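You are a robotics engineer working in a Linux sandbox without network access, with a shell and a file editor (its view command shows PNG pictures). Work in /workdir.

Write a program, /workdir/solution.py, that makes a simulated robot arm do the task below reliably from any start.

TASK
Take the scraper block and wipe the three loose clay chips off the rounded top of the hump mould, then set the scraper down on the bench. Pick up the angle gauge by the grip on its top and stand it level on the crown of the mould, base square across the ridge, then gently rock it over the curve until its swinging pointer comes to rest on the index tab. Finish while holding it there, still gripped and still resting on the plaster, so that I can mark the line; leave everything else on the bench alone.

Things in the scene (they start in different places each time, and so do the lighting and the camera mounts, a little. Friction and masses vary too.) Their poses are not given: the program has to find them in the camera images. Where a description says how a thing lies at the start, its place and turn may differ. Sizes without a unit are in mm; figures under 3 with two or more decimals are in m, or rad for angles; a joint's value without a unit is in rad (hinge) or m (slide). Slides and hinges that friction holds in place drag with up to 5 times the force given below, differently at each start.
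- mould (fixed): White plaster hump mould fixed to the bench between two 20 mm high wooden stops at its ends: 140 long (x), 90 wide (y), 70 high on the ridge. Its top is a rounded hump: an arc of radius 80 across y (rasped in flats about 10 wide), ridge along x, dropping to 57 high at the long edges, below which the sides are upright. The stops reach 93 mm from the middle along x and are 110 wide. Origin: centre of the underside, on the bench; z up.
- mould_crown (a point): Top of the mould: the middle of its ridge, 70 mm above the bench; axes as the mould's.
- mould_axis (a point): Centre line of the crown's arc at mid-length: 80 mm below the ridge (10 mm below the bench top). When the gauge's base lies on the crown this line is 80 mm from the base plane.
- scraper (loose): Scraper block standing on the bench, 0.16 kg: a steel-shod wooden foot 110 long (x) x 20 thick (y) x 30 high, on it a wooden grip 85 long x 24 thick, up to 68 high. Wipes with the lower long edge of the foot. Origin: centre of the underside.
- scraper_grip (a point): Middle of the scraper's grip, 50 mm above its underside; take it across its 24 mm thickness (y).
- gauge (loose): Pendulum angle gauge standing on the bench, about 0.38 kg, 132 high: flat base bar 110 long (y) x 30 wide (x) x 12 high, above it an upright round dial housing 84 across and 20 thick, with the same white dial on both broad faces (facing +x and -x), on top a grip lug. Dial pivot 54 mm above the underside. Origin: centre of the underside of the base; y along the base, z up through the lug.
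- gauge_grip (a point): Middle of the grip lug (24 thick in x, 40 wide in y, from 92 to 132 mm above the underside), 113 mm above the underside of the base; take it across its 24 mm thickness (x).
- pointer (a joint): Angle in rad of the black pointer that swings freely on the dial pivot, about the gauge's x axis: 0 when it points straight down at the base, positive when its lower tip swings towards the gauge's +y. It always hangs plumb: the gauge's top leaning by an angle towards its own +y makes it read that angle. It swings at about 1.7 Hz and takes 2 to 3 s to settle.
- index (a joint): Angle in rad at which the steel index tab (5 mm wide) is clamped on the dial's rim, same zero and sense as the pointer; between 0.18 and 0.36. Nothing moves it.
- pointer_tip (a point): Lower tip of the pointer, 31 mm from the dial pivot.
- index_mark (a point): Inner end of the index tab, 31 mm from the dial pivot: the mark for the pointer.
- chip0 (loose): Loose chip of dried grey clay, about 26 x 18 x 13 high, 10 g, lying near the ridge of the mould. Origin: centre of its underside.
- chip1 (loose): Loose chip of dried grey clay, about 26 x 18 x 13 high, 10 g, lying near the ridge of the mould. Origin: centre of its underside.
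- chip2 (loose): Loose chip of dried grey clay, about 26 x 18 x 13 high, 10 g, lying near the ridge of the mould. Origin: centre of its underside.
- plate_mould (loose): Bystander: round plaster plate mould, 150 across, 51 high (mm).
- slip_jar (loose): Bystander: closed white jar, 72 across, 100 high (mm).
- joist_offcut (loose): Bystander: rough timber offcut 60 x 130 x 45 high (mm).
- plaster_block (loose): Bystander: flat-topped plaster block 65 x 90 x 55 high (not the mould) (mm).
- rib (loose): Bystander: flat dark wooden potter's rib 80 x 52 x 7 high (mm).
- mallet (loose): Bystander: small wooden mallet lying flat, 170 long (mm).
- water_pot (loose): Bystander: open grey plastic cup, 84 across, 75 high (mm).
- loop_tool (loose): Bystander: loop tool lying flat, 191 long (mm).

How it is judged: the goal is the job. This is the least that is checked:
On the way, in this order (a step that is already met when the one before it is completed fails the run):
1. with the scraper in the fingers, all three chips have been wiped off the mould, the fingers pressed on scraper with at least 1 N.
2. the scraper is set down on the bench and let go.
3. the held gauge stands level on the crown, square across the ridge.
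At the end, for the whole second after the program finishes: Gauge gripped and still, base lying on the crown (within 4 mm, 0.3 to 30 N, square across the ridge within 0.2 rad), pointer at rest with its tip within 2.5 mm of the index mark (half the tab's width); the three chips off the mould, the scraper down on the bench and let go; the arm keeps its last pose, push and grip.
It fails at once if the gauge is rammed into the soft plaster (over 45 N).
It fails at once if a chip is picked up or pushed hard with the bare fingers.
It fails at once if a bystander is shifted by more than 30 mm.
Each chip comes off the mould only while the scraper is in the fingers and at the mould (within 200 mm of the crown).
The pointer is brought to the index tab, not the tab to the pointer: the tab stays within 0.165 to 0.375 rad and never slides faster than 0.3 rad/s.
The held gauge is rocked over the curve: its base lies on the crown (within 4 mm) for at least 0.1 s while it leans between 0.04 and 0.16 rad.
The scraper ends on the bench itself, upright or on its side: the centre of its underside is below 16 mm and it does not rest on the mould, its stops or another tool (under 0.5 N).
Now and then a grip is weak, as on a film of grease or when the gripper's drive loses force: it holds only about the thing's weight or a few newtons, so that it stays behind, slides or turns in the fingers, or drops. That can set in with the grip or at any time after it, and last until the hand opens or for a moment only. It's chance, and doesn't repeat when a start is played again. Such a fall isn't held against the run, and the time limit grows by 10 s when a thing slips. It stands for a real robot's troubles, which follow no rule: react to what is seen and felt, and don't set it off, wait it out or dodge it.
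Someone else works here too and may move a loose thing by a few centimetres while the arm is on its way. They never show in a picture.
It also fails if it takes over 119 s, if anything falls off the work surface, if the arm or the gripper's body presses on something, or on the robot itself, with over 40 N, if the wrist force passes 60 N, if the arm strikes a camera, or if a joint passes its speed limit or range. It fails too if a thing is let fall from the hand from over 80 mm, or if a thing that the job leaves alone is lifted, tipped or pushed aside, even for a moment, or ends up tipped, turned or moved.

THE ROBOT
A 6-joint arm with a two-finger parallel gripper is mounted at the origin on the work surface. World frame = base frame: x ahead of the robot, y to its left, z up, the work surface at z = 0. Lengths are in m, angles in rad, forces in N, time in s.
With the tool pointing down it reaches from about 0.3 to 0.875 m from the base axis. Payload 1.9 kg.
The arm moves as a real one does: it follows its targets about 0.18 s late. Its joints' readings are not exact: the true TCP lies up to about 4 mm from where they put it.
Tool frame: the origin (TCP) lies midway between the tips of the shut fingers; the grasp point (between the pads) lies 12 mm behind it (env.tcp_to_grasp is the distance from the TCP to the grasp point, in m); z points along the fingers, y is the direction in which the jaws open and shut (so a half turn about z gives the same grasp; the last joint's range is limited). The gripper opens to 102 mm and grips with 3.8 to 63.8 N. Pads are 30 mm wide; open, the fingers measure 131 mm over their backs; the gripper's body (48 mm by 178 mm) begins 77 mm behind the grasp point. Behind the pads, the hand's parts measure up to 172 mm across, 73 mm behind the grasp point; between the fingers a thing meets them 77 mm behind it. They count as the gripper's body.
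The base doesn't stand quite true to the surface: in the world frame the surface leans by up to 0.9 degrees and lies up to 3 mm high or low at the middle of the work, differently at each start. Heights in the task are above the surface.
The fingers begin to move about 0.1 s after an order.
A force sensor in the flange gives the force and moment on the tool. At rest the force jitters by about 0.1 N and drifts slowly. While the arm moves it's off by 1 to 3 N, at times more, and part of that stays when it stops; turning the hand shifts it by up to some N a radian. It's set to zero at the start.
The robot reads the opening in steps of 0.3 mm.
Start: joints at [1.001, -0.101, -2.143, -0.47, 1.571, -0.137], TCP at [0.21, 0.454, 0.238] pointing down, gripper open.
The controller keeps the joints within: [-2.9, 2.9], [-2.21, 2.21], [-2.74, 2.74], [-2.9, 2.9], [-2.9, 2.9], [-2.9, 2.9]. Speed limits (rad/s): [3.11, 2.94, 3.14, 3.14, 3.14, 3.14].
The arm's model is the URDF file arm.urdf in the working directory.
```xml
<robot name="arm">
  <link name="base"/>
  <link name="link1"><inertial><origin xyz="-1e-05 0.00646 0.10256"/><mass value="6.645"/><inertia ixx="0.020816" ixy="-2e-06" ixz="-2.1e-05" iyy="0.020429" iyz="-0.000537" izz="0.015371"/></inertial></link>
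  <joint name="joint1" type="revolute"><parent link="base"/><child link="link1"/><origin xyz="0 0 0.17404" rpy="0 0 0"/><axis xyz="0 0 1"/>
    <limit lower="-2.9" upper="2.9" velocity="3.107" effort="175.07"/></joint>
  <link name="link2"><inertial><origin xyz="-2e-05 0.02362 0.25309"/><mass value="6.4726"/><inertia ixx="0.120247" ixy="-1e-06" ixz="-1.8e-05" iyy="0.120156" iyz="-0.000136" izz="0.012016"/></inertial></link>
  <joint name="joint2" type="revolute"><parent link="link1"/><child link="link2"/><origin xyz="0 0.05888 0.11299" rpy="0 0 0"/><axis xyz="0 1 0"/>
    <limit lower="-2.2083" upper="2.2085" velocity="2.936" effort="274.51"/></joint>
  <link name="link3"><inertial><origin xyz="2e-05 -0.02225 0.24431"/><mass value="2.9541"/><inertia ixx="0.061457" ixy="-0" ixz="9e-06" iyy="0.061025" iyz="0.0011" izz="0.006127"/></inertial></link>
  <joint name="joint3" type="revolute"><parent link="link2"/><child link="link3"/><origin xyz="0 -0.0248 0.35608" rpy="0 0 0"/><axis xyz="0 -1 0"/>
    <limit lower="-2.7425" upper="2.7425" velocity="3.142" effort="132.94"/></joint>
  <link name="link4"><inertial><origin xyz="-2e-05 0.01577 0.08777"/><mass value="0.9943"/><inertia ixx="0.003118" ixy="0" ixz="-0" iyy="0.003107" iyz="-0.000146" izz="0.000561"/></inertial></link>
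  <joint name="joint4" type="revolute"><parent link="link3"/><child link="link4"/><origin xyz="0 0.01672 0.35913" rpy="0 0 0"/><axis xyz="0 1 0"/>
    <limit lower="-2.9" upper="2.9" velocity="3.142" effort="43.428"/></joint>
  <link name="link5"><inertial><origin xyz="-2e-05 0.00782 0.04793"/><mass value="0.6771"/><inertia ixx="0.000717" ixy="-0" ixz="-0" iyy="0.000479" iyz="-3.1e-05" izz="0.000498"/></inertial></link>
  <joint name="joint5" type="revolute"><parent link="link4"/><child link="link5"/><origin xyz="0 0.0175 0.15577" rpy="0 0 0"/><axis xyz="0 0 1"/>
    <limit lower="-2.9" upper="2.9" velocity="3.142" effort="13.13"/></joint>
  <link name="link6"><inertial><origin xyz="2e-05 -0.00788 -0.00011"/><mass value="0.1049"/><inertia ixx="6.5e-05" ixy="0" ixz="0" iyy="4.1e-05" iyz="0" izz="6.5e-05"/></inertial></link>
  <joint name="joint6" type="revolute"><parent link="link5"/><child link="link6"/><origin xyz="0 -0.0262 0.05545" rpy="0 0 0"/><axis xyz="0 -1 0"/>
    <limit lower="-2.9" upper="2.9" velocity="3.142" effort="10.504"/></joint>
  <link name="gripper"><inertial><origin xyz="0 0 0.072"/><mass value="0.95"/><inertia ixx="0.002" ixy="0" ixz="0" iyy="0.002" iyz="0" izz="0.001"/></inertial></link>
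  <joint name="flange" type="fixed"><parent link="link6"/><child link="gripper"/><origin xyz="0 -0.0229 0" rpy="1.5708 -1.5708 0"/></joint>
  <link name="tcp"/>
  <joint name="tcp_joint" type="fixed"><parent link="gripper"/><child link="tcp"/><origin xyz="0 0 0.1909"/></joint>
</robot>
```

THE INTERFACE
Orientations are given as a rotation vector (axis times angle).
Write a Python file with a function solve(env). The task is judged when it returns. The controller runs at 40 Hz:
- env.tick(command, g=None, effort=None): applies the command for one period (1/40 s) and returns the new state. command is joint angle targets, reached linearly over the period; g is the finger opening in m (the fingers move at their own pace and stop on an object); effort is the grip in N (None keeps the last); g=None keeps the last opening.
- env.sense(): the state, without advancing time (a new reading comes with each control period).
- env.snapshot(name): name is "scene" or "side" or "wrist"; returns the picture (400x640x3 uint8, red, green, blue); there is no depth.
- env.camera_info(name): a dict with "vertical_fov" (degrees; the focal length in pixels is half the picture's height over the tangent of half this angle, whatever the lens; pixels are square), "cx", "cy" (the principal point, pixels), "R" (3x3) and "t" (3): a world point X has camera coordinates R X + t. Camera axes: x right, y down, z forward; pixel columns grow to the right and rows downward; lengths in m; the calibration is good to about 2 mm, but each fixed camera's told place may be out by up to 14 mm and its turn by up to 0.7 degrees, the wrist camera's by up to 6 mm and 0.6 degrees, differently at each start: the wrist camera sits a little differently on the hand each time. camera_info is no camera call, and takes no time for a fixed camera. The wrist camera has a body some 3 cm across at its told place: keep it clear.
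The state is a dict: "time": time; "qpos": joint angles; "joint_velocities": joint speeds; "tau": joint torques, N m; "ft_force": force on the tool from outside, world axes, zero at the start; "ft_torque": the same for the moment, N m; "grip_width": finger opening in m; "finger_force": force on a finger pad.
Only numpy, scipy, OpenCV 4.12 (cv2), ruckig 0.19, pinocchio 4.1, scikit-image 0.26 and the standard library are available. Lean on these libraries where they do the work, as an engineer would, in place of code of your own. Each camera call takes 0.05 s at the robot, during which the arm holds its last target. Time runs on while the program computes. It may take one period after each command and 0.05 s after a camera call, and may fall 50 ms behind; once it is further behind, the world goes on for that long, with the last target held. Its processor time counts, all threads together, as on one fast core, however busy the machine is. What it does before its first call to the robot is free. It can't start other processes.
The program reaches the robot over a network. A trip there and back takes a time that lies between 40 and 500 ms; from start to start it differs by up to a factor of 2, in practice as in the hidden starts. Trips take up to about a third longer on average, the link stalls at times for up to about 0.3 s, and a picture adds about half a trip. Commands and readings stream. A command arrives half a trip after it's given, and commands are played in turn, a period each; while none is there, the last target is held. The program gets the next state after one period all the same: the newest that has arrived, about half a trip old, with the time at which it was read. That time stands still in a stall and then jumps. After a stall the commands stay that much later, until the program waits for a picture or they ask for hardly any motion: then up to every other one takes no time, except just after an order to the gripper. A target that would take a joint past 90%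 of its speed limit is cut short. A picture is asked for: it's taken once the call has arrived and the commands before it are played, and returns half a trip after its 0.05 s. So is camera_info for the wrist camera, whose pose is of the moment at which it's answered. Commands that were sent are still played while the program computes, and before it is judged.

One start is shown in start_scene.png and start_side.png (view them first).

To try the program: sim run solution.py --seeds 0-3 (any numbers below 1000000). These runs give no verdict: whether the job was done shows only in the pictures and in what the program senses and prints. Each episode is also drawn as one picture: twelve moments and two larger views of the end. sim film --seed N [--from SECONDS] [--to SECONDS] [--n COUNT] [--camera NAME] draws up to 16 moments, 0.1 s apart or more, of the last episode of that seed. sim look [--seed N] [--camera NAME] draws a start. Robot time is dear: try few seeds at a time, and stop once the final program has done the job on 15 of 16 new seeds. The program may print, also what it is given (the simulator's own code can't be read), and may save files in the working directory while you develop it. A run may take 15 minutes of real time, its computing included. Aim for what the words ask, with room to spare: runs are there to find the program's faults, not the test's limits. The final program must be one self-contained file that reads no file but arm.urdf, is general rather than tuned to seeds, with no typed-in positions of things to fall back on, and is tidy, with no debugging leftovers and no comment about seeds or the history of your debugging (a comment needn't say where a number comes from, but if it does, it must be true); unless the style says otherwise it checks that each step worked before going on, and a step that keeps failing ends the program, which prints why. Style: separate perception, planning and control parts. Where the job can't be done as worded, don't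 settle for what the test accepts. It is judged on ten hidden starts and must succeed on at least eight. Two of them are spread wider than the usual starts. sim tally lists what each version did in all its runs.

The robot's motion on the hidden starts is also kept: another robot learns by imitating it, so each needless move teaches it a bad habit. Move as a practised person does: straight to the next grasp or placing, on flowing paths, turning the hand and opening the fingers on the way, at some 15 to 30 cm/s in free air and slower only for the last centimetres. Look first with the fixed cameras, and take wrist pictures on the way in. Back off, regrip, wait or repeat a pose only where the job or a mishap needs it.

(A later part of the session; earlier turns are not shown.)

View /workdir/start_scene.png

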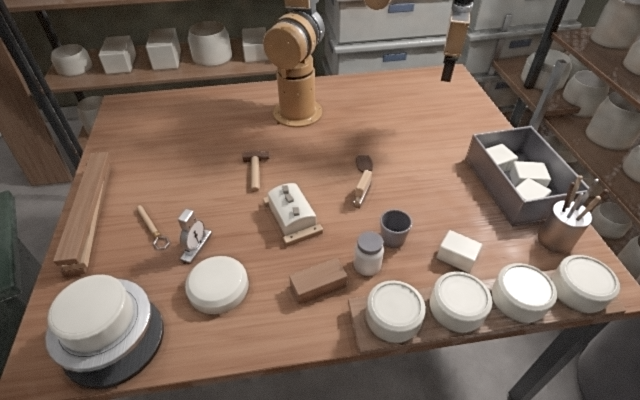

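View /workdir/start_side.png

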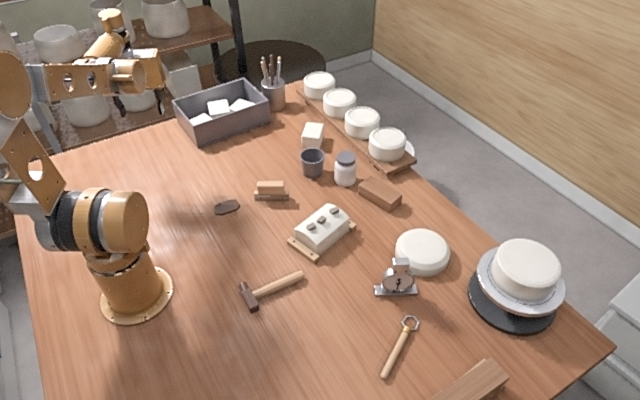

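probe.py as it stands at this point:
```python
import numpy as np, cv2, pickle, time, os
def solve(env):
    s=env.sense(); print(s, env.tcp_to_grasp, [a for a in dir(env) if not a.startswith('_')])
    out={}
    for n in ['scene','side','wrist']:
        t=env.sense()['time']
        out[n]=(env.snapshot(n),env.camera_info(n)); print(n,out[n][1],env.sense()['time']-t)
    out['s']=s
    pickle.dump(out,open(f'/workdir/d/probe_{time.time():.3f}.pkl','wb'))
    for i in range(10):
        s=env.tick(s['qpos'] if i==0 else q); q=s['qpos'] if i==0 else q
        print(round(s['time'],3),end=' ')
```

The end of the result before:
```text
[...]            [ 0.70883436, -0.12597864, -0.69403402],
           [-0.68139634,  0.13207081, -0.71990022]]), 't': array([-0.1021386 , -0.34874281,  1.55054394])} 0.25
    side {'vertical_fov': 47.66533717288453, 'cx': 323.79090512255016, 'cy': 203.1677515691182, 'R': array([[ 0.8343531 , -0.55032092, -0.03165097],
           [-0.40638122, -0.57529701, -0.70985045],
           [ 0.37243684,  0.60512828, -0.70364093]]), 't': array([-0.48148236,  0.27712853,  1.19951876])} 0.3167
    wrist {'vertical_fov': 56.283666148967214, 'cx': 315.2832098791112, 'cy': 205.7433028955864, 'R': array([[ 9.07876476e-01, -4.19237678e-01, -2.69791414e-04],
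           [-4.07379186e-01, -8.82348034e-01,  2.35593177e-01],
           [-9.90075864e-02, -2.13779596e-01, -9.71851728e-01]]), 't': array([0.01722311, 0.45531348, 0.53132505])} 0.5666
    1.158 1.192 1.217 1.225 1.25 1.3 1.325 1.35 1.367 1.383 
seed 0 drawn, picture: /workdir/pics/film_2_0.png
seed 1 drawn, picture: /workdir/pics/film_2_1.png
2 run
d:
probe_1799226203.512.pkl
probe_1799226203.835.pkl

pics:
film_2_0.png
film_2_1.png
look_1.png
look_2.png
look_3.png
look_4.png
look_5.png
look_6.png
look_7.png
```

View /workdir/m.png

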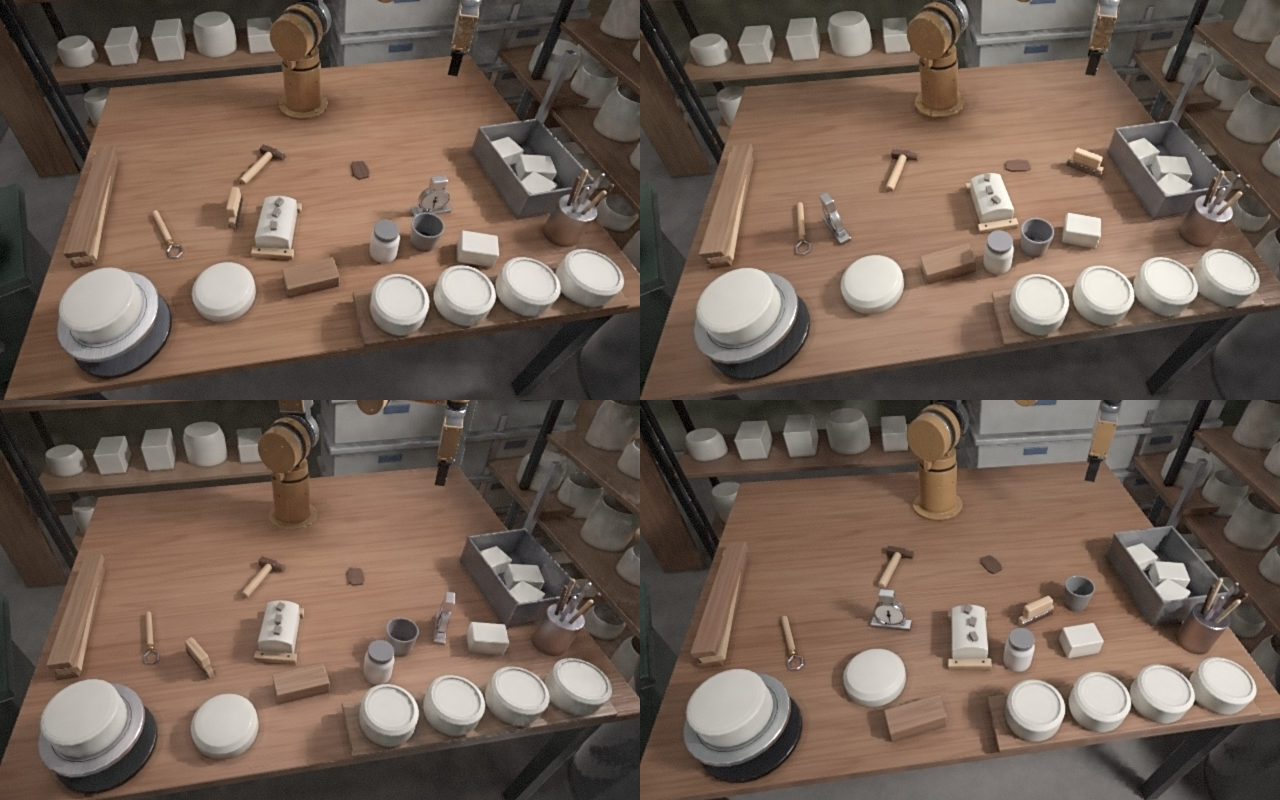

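```bash
cd /workdir; cat > kin.py <<'E'
import numpy as np, pinocchio as pin
M=pin.buildModelFromUrdf('/workdir/arm.urdf'); D=M.createData(); F=M.getFrameId('tcp')
def fk(q):
    pin.framesForwardKinematics(M,D,np.array(q,float)); return D.oMf[F].homogeneous.copy()
E
python -c "
import cv2,numpy as np,pickle,glob
from kin import *
np.set_printoptions(precision=4,suppress=True)
rows=[]
for f in sorted(glob.glob('d/probe*')):
    o=pickle.load(open(f,'rb')); T=fk(o['s']['qpos']); c=o['wrist'][1]; C=np.eye(4);C[:3,:3]=c['R'];C[:3,3]=c['t']
    print(T,np.linalg.inv(T)@np.linalg.inv(C))
    for n in ['scene','side']: c=o[n][1]; print(n,-c['R'].T@c['t'])
    rows.append(np.hstack([cv2.resize(o['scene'][0][140:300,150:450,::-1],None,fx=3,fy=3,interpolation=cv2.INTER_CUBIC),cv2.resize(o['side'][0][150:310,200:450,::-1],None,fx=3,fy=3,interpolation=cv2.INTER_CUBIC)]))
cv2.imwrite('m.png',np.vstack(rows))"
```

View /workdir/m.png

View /workdir/pics/film_2_0.png

```text
[[ 0.4194  0.9078 -0.0008  0.2094]
 [ 0.9078 -0.4194 -0.0013  0.4535]
 [-0.0015 -0.0002 -1.      0.2379]
 [ 0.      0.      0.      1.    ]] [[ 0.0002 -0.9722 -0.2341  0.0679]
 [ 1.      0.0002 -0.     -0.0172]
 [ 0.     -0.2341  0.9722 -0.1713]
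 [ 0.      0.      0.      1.    ]]
scene [ 1.3224 -0.1483  0.875 ]
side [ 0.0676 -0.8314  1.0255]
[[ 0.4194  0.9078 -0.001   0.2094]
 [ 0.9078 -0.4194 -0.0016  0.4535]
 [-0.0019 -0.0003 -1.      0.2377]
 [ 0.      0.      0.      1.    ]] [[ 0.0002 -0.9722 -0.2341  0.0679]
 [ 1.      0.0002 -0.     -0.0172]
 [ 0.     -0.2341  0.9722 -0.1713]
 [ 0.      0.      0.      1.    ]]
scene [ 1.3054 -0.1377  0.9319]
side [ 0.0554 -0.8541  0.9992]
```

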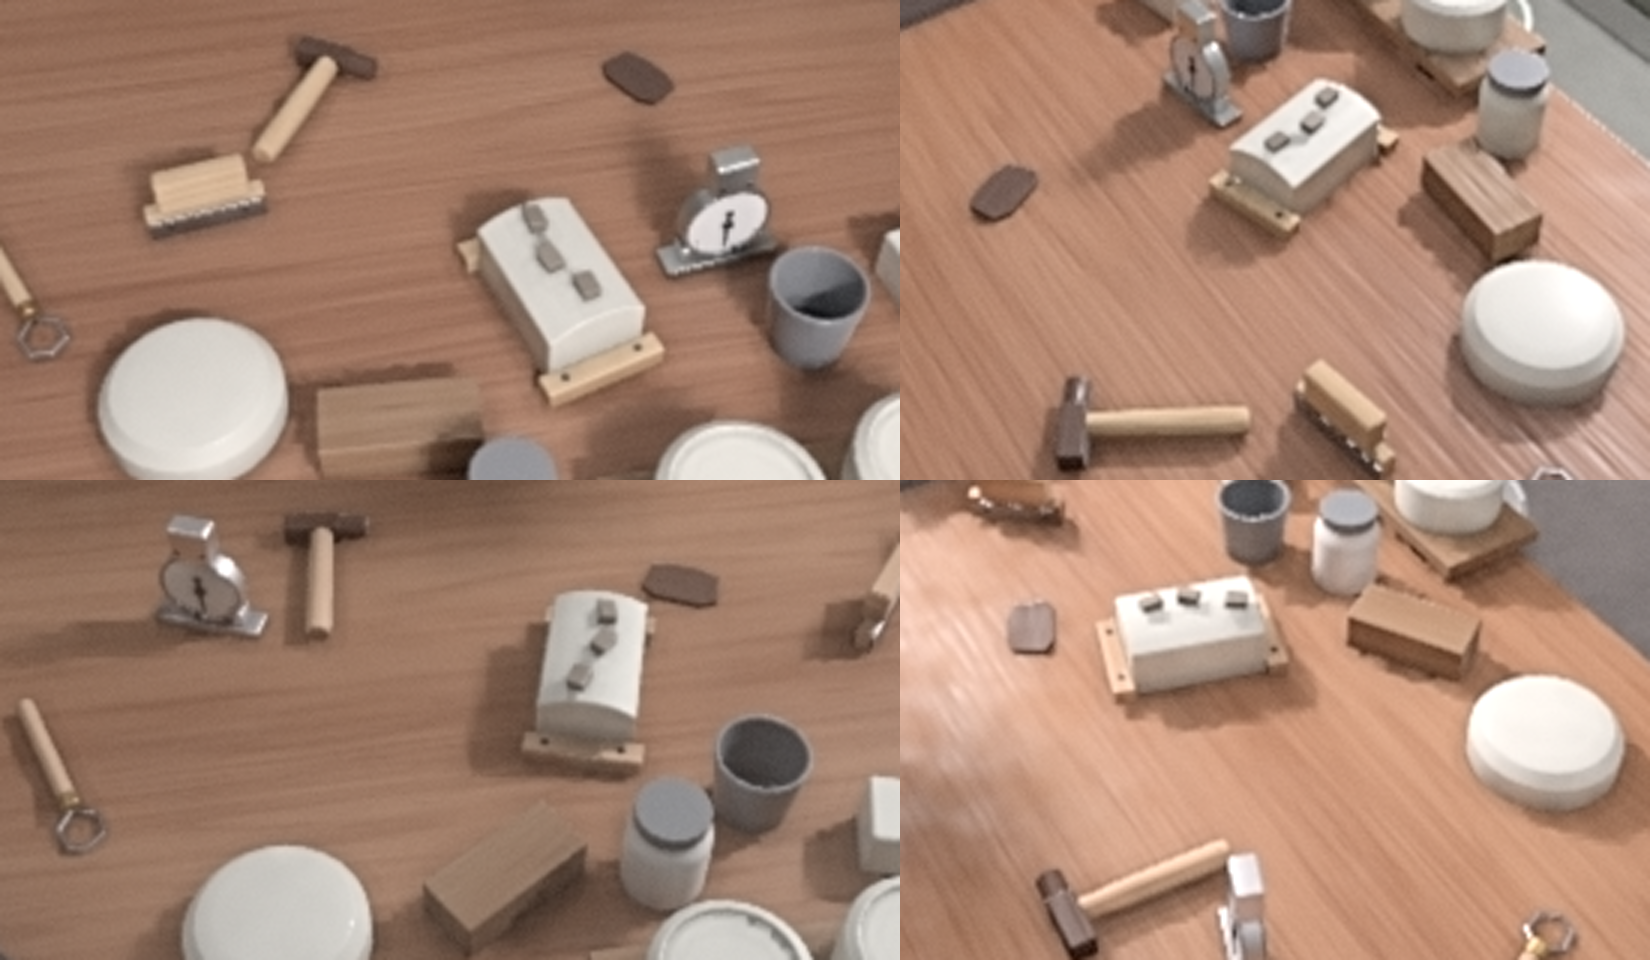

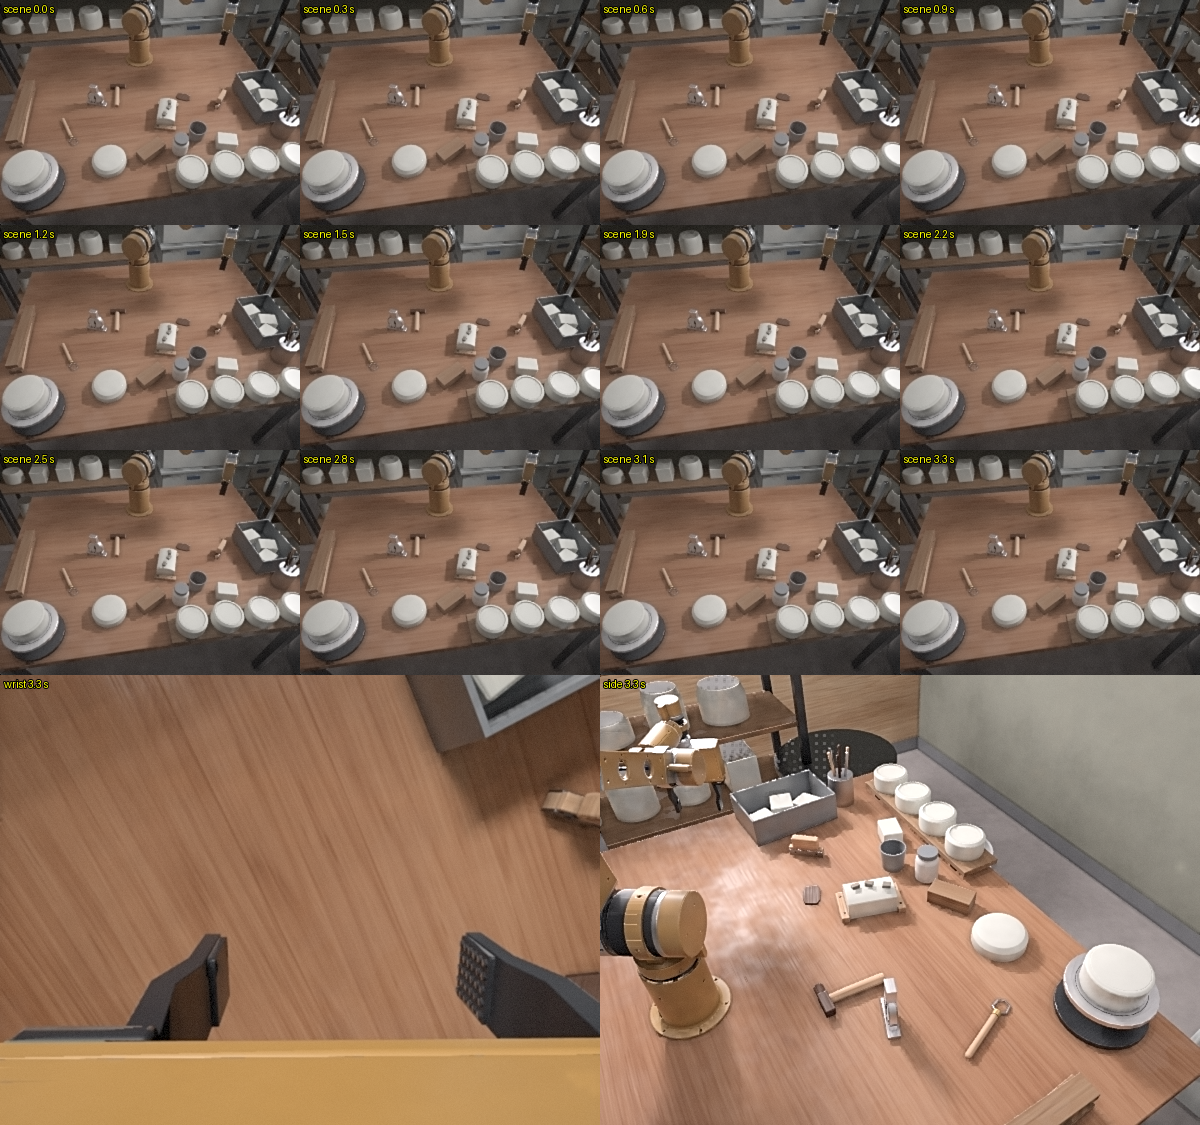

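```bash
cd /workdir; cat >> kin.py <<'E'
from scipy.spatial.transform import Rotation as Rot
def ik(T,q):
    q=np.array(q,float)
    for i in range(50):
        C=fk(q); e=np.r_[T[:3,3]-C[:3,3],pin.log3(T[:3,:3]@C[:3,:3].T)]
        if np.abs(e).max()<1e-6:break
        J=pin.computeFrameJacobian(M,D,q,F,pin.LOCAL_WORLD_ALIGNED)
        d=np.linalg.solve(J.T@J+1e-6*np.eye(6),J.T@e); q+=d*min(1,.4/np.abs(d).max())
    return q
def pose(p,yaw,pitch=0,roll=0):
    T=np.eye(4);T[:3,3]=p;T[:3,:3]=Rot.from_euler('ZXYX',[yaw,np.pi,0,0][:1]+[np.pi,0,0])[0:1].as_matrix() if 0 else (Rot.from_euler('z',yaw)*Rot.from_euler('x',np.pi)*Rot.from_euler('y',pitch)*Rot.from_euler('x',roll)).as_matrix();return T
def back(c,uv,z):
    f=200/np.tan(np.radians(c['vertical_fov']/2)); d=c['R'].T@np.array([(uv[0]-c['cx'])/f,(uv[1]-c['cy'])/f,1]);o=-c['R'].T@c['t'];return o+d*(z-o[2])/d[2]
E
python -c "
from kin import *
import pickle,glob
o=pickle.load(open(sorted(glob.glob('d/probe*'))[0],'rb'));c=o['scene'][1];print(c['t'])
for n,uv,z in [('m',(550,250),.07),('s',(197,170),.068),('s1',(152,175),.068),('s2',(243,160),.068),('g',(735,155),.132),('g1',(665,262),.012),('g2',(775,240),.012)]:print(n,back(c,(uv[0]/3+150,uv[1]/3+140),z))
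"
cat > survey.py <<'E'
import sys; sys.path.insert(0,'/workdir')
import numpy as np, pickle
exec(open('/workdir/kin.py').read())
def solve(env):
    q=env.sense()['qpos'].copy(); out=[]; log=[]
    def go(T,g=None):
        nonlocal q
        q1=ik(T,q); n=int(40*max(.6,np.abs(q1-q).max()*1.3))
        for i in range(1,n+1):
            s=i/n; s=s**3*(10-15*s+6*s*s); c=q+(q1-q)*s; log.append((c,env.tick(c,g)))
        q=q1
        for i in range(14): log.append((q,env.tick(q)))
    def snap(n='wrist'):
        im=env.snapshot(n); out.append((n,im,env.sense(),env.camera_info(n)))
    snap('scene');snap('side');snap()
    for T,g in VIEWS:
        go(T,g);snap()
    pickle.dump((out,log),open('/workdir/d/survey.pkl','wb'))
E
```

```text
[-0.1021386  -0.34874281  1.55054394]
m [0.639851  0.0288253 0.07     ]
s [ 0.48845078 -0.26448209  0.068     ]
s1 [ 0.48780869 -0.3043268   0.068     ]
s2 [ 0.48276967 -0.22312525  0.068     ]
g [0.61575685 0.19151777 0.132     ]
g1 [0.62303884 0.14101052 0.012     ]
g2 [0.61512503 0.24803937 0.012     ]
```

```bash
cd /workdir; cat >> survey.py <<'E'
h=np.pi/2
VIEWS=[(pose([.64,.03,.22],0),None),(pose([.62,.03,.16],.4),.06),(pose([.58,.13,.22],0),None),(pose([.50,.19,.16],h),None),(pose([.51,.19,.17],h,0,0.4),None),(pose([.50,.19,.16],0,.6),None),
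(pose([.617,.193,.19],h),0.04),(pose([.486,-.2,.2],-h),0.0),(pose([.486,-.264,.11],-h),.06),(pose([.42,-.264,.10],-h),None),(pose([.40,-.264,.09],0,.5),None)]
E
sim run survey.py --seeds 1; python -c "
import pickle,cv2,numpy as np
o,l=pickle.load(open('d/survey.pkl','rb'))
im=[x[1][:,:,::-1] for x in o[2:]]
for i,x in enumerate(im): cv2.imwrite(f'd/s{i}.png',x)
cv2.imwrite('m.png',np.vstack([np.hstack(im[i:i+3]) for i in (0,3,6,9)]))"
```

View /workdir/m.png

```text
seed 1: ran (29.37 s)
  peaks (forces smoothed over 0.04 s; joint_speed as a share of its limit): {'wrist_N': 1.99, 'joint_speed': 0.46}
seed 1 drawn, picture: /workdir/pics/film_3_1.png
1 run
```

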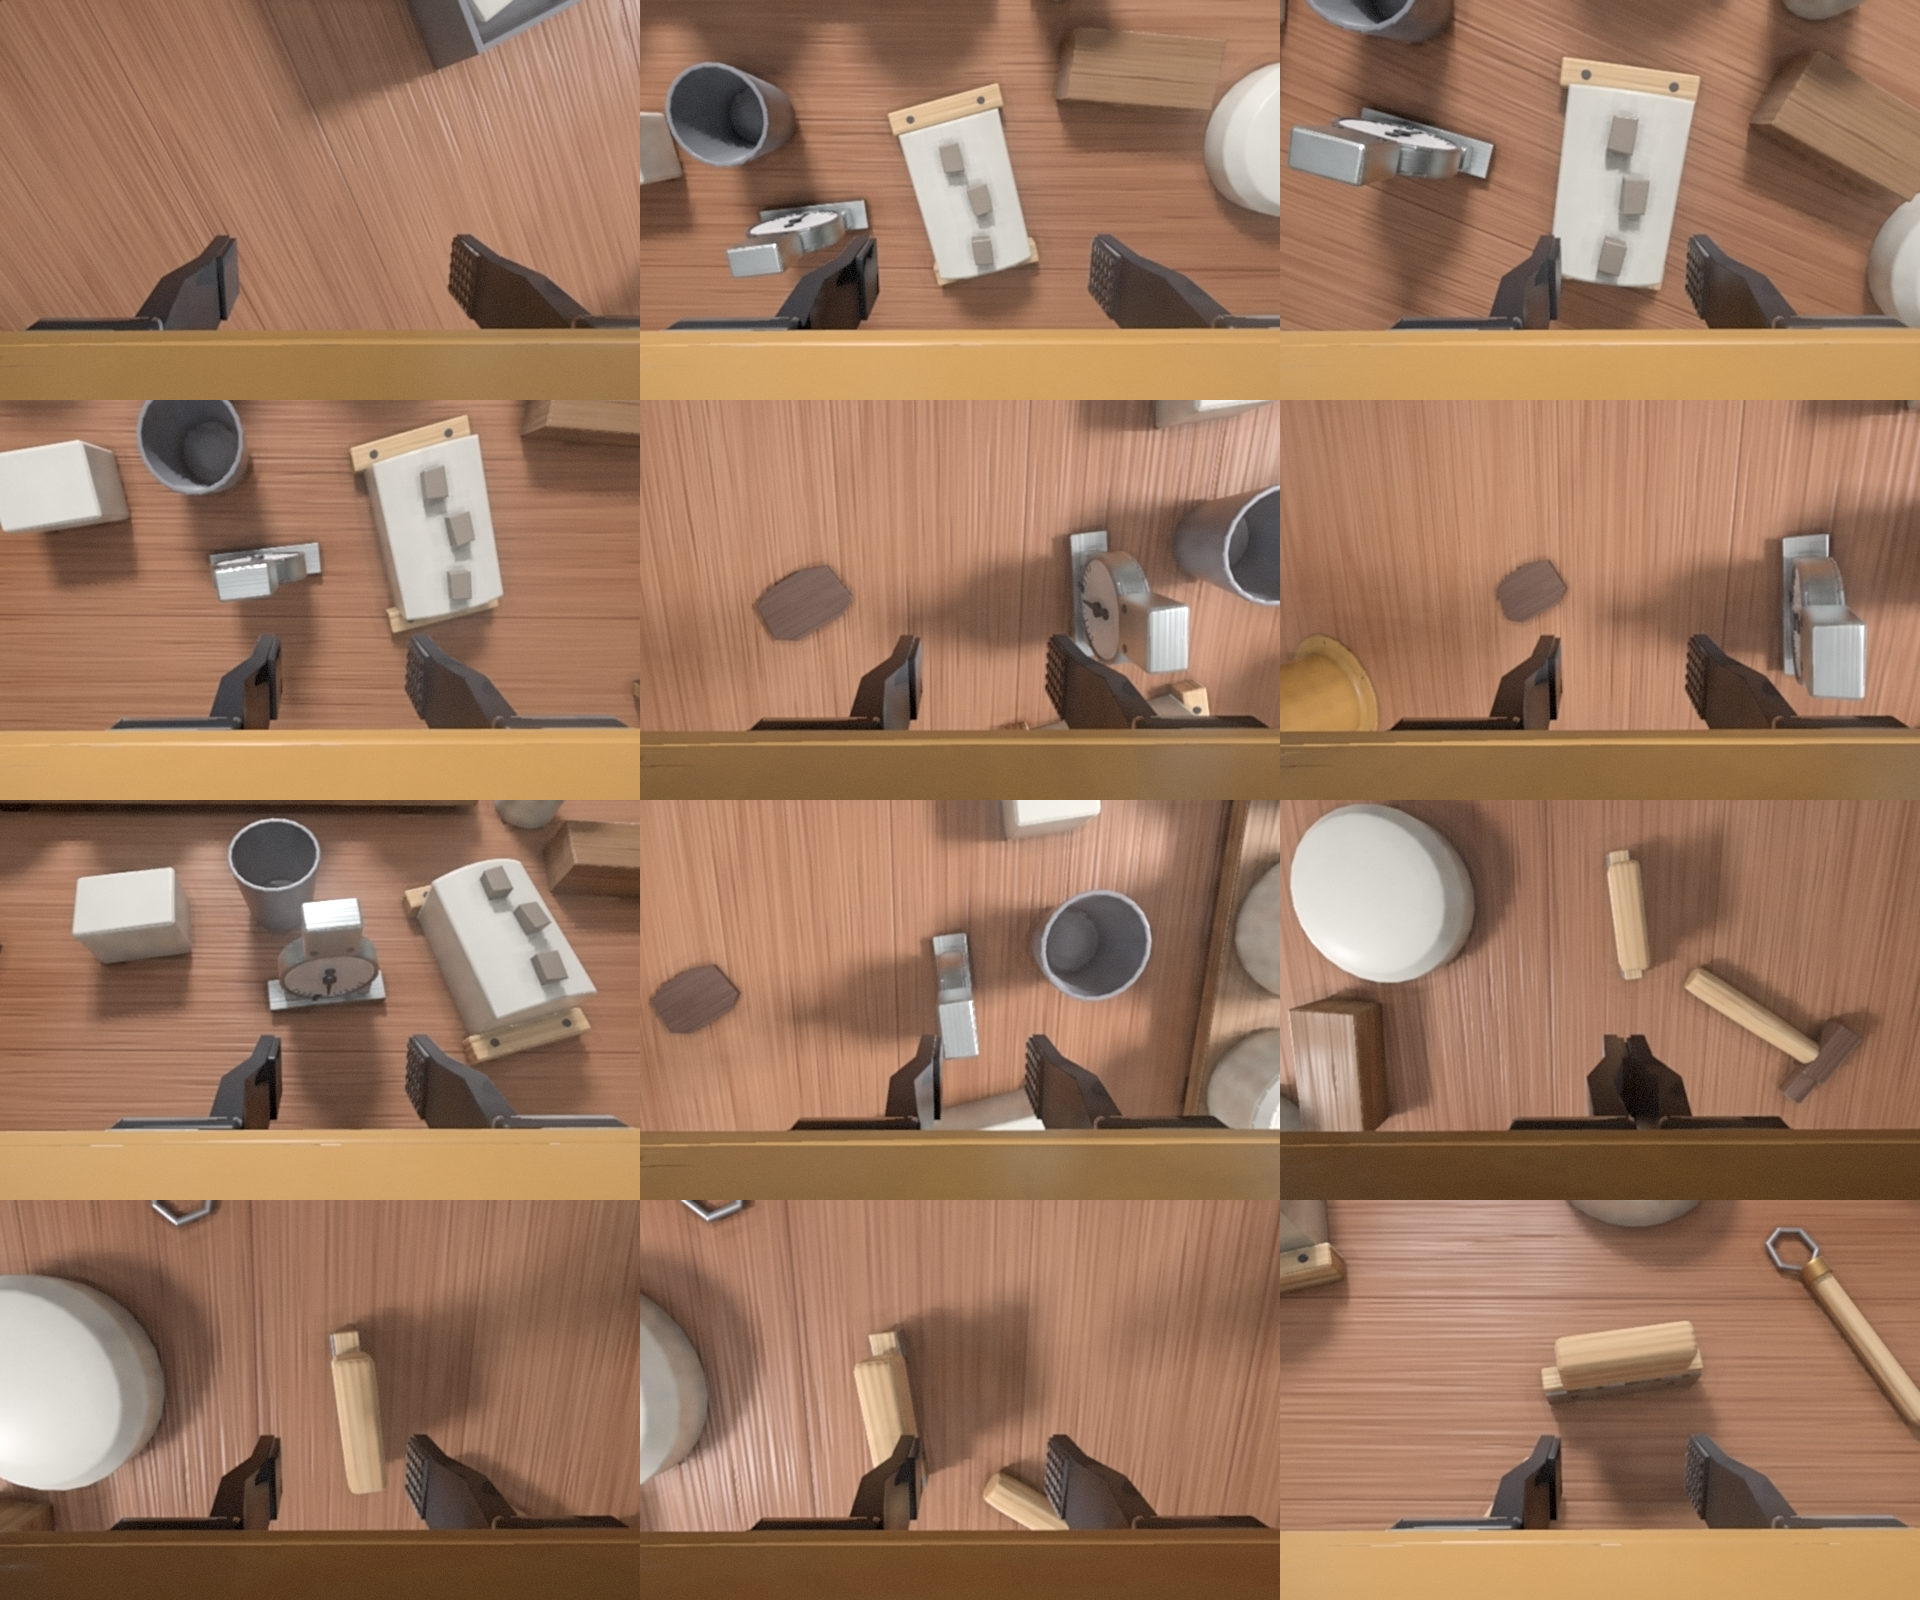

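```bash
cd /workdir; python -c "
import cv2,numpy as np
def z(i,x,y): return cv2.resize(cv2.imread(f'd/s{i}.png')[y-75:y+75,x-80:x+80],None,fx=5,fy=5,interpolation=cv2.INTER_CUBIC)
cv2.imwrite('m.png',np.vstack([np.hstack([z(6,328,160),z(4,485,200)]),np.hstack([z(1,160,230),z(11,340,160)])]))"
```

View /workdir/m.png

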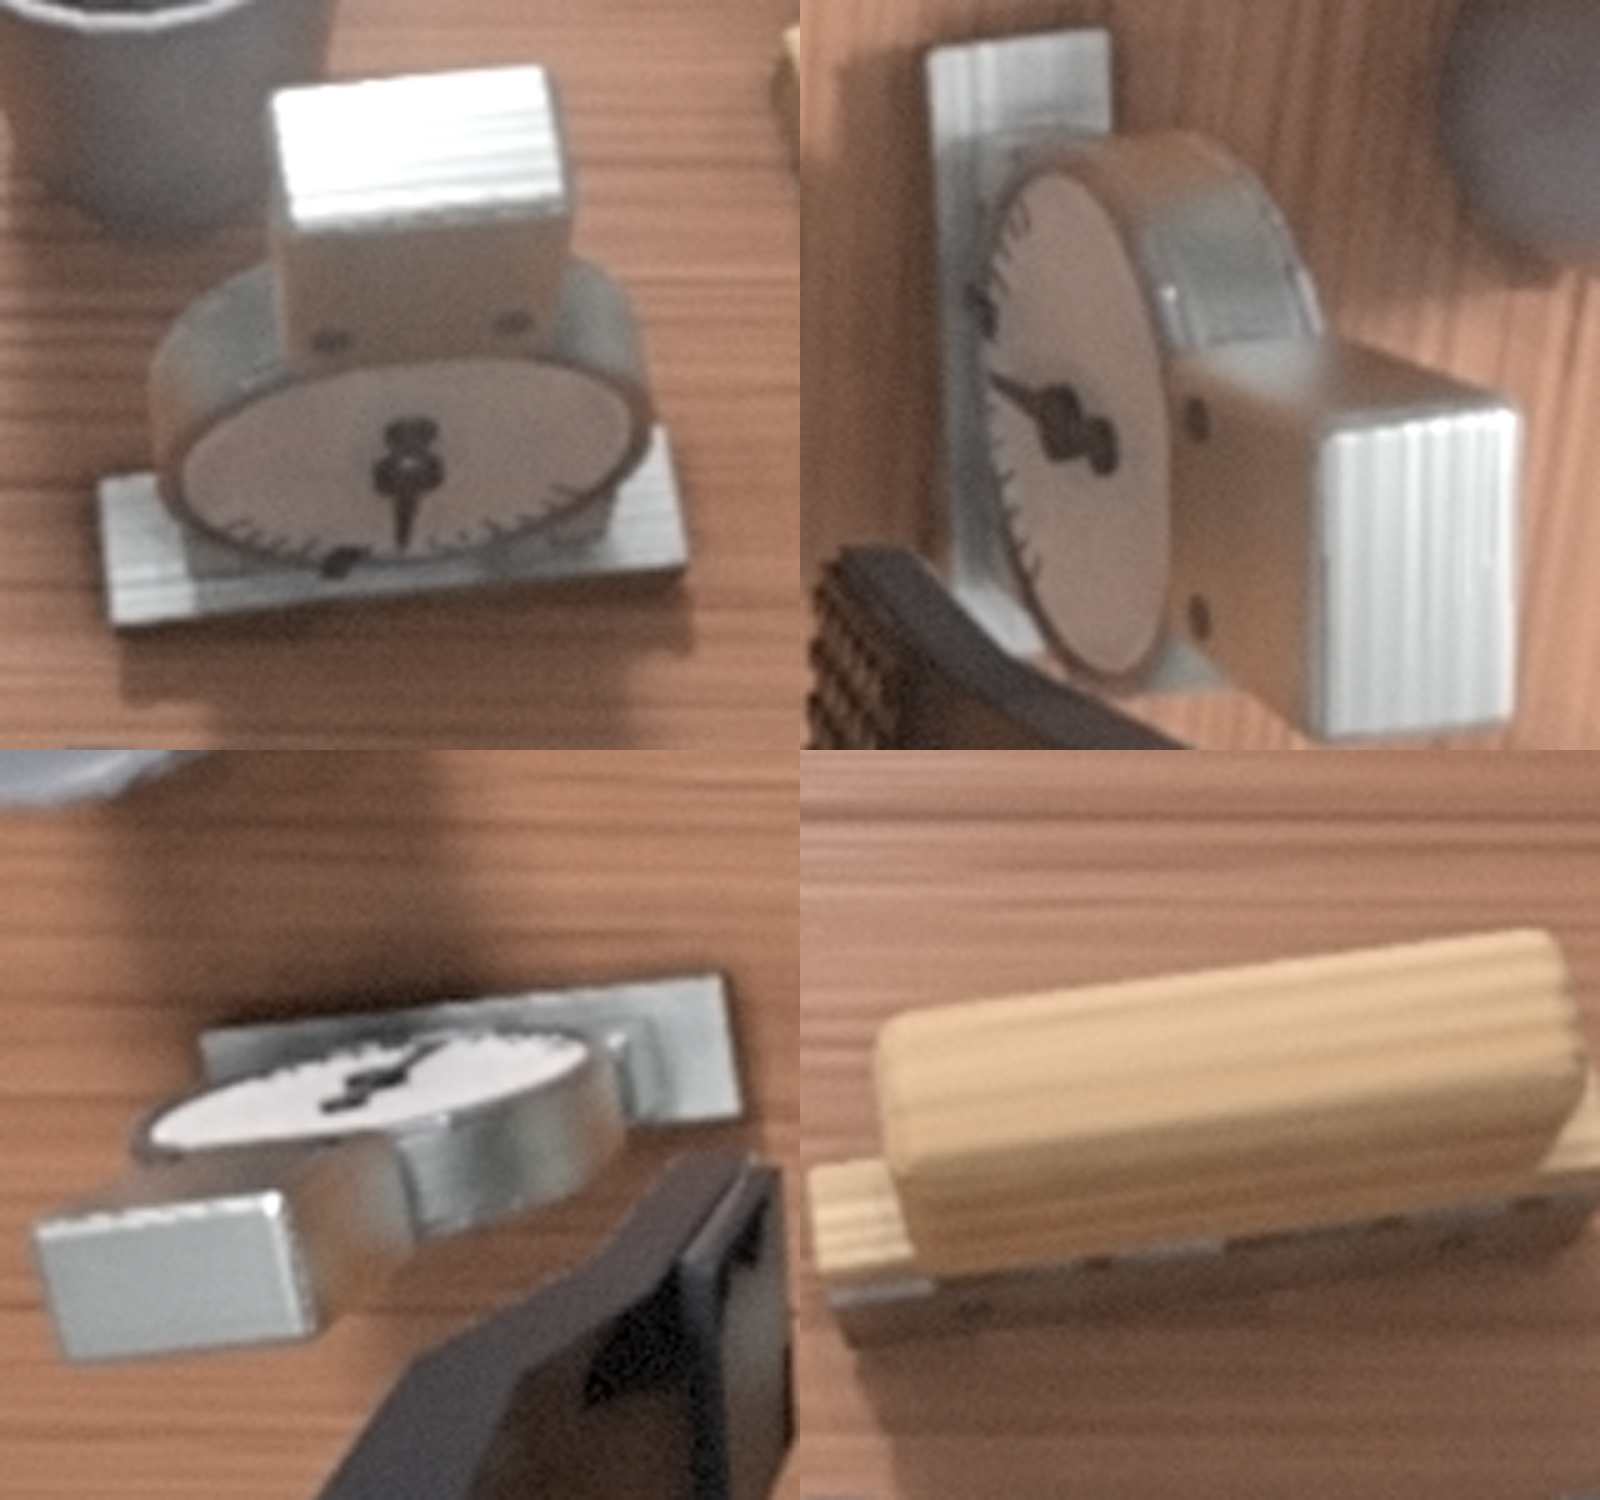

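```bash
cd /workdir; rm d/probe*; cat > probe.py <<'E'
import pickle
def solve(env):
    out={'s':env.sense()}
    for n in ['scene','side']: out[n]=(env.snapshot(n),env.camera_info(n))
    out['wrist']=(env.snapshot('wrist'),None)
    k='%.5f'%abs(out['scene'][1]['t'][2]); print('KEY',k)
    pickle.dump(out,open(f'/workdir/d/k{k}.pkl','wb'))
E
cat > ren.py <<'E'
import sys,re,os
seed=None
for l in sys.stdin:
    m=re.match(r'seed (\d+): ',l)
    if m: seed=m[1]
    m=re.search(r'KEY (\S+)',l)
    if m and os.path.exists(f'd/k{m[1]}.pkl'): os.rename(f'd/k{m[1]}.pkl',f'd/{sys.argv[1]}{seed}.pkl')
    if len(sys.argv)>2 and 'KEY' not in l: print(l,end='')
E
sim run probe.py --seeds 0-23 | python ren.py p; ls d; python -c "
import pickle,cv2,numpy as np
o=[pickle.load(open(f'd/p{i}.pkl','rb')) for i in range(24)]
im=[x['scene'][0][120:330,90:560,::-1] for x in o]
cv2.imwrite('m.png',np.vstack([np.hstack(im[i:i+4]) for i in range(0,24,4)]))
im=[x['side'][0][100:380,130:530,::-1] for x in o]
cv2.imwrite('m2.png',np.vstack([np.hstack(im[i:i+4]) for i in range(0,24,4)]))"
```

View /workdir/m.png

View /workdir/m2.png

```text
p0.pkl
p1.pkl
p10.pkl
p11.pkl
p12.pkl
p13.pkl
p14.pkl
p15.pkl
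p16.pkl
p17.pkl
p18.pkl
p19.pkl
p2.pkl
p20.pkl
p21.pkl
p22.pkl
p23.pkl
p3.pkl
p4.pkl
p5.pkl
p6.pkl
p7.pkl
p8.pkl
p9.pkl
s0.png
s1.png
s10.png
s11.png
s2.png
s3.png
s4.png
s5.png
s6.png
s7.png
s8.png
s9.png
survey.pkl
```

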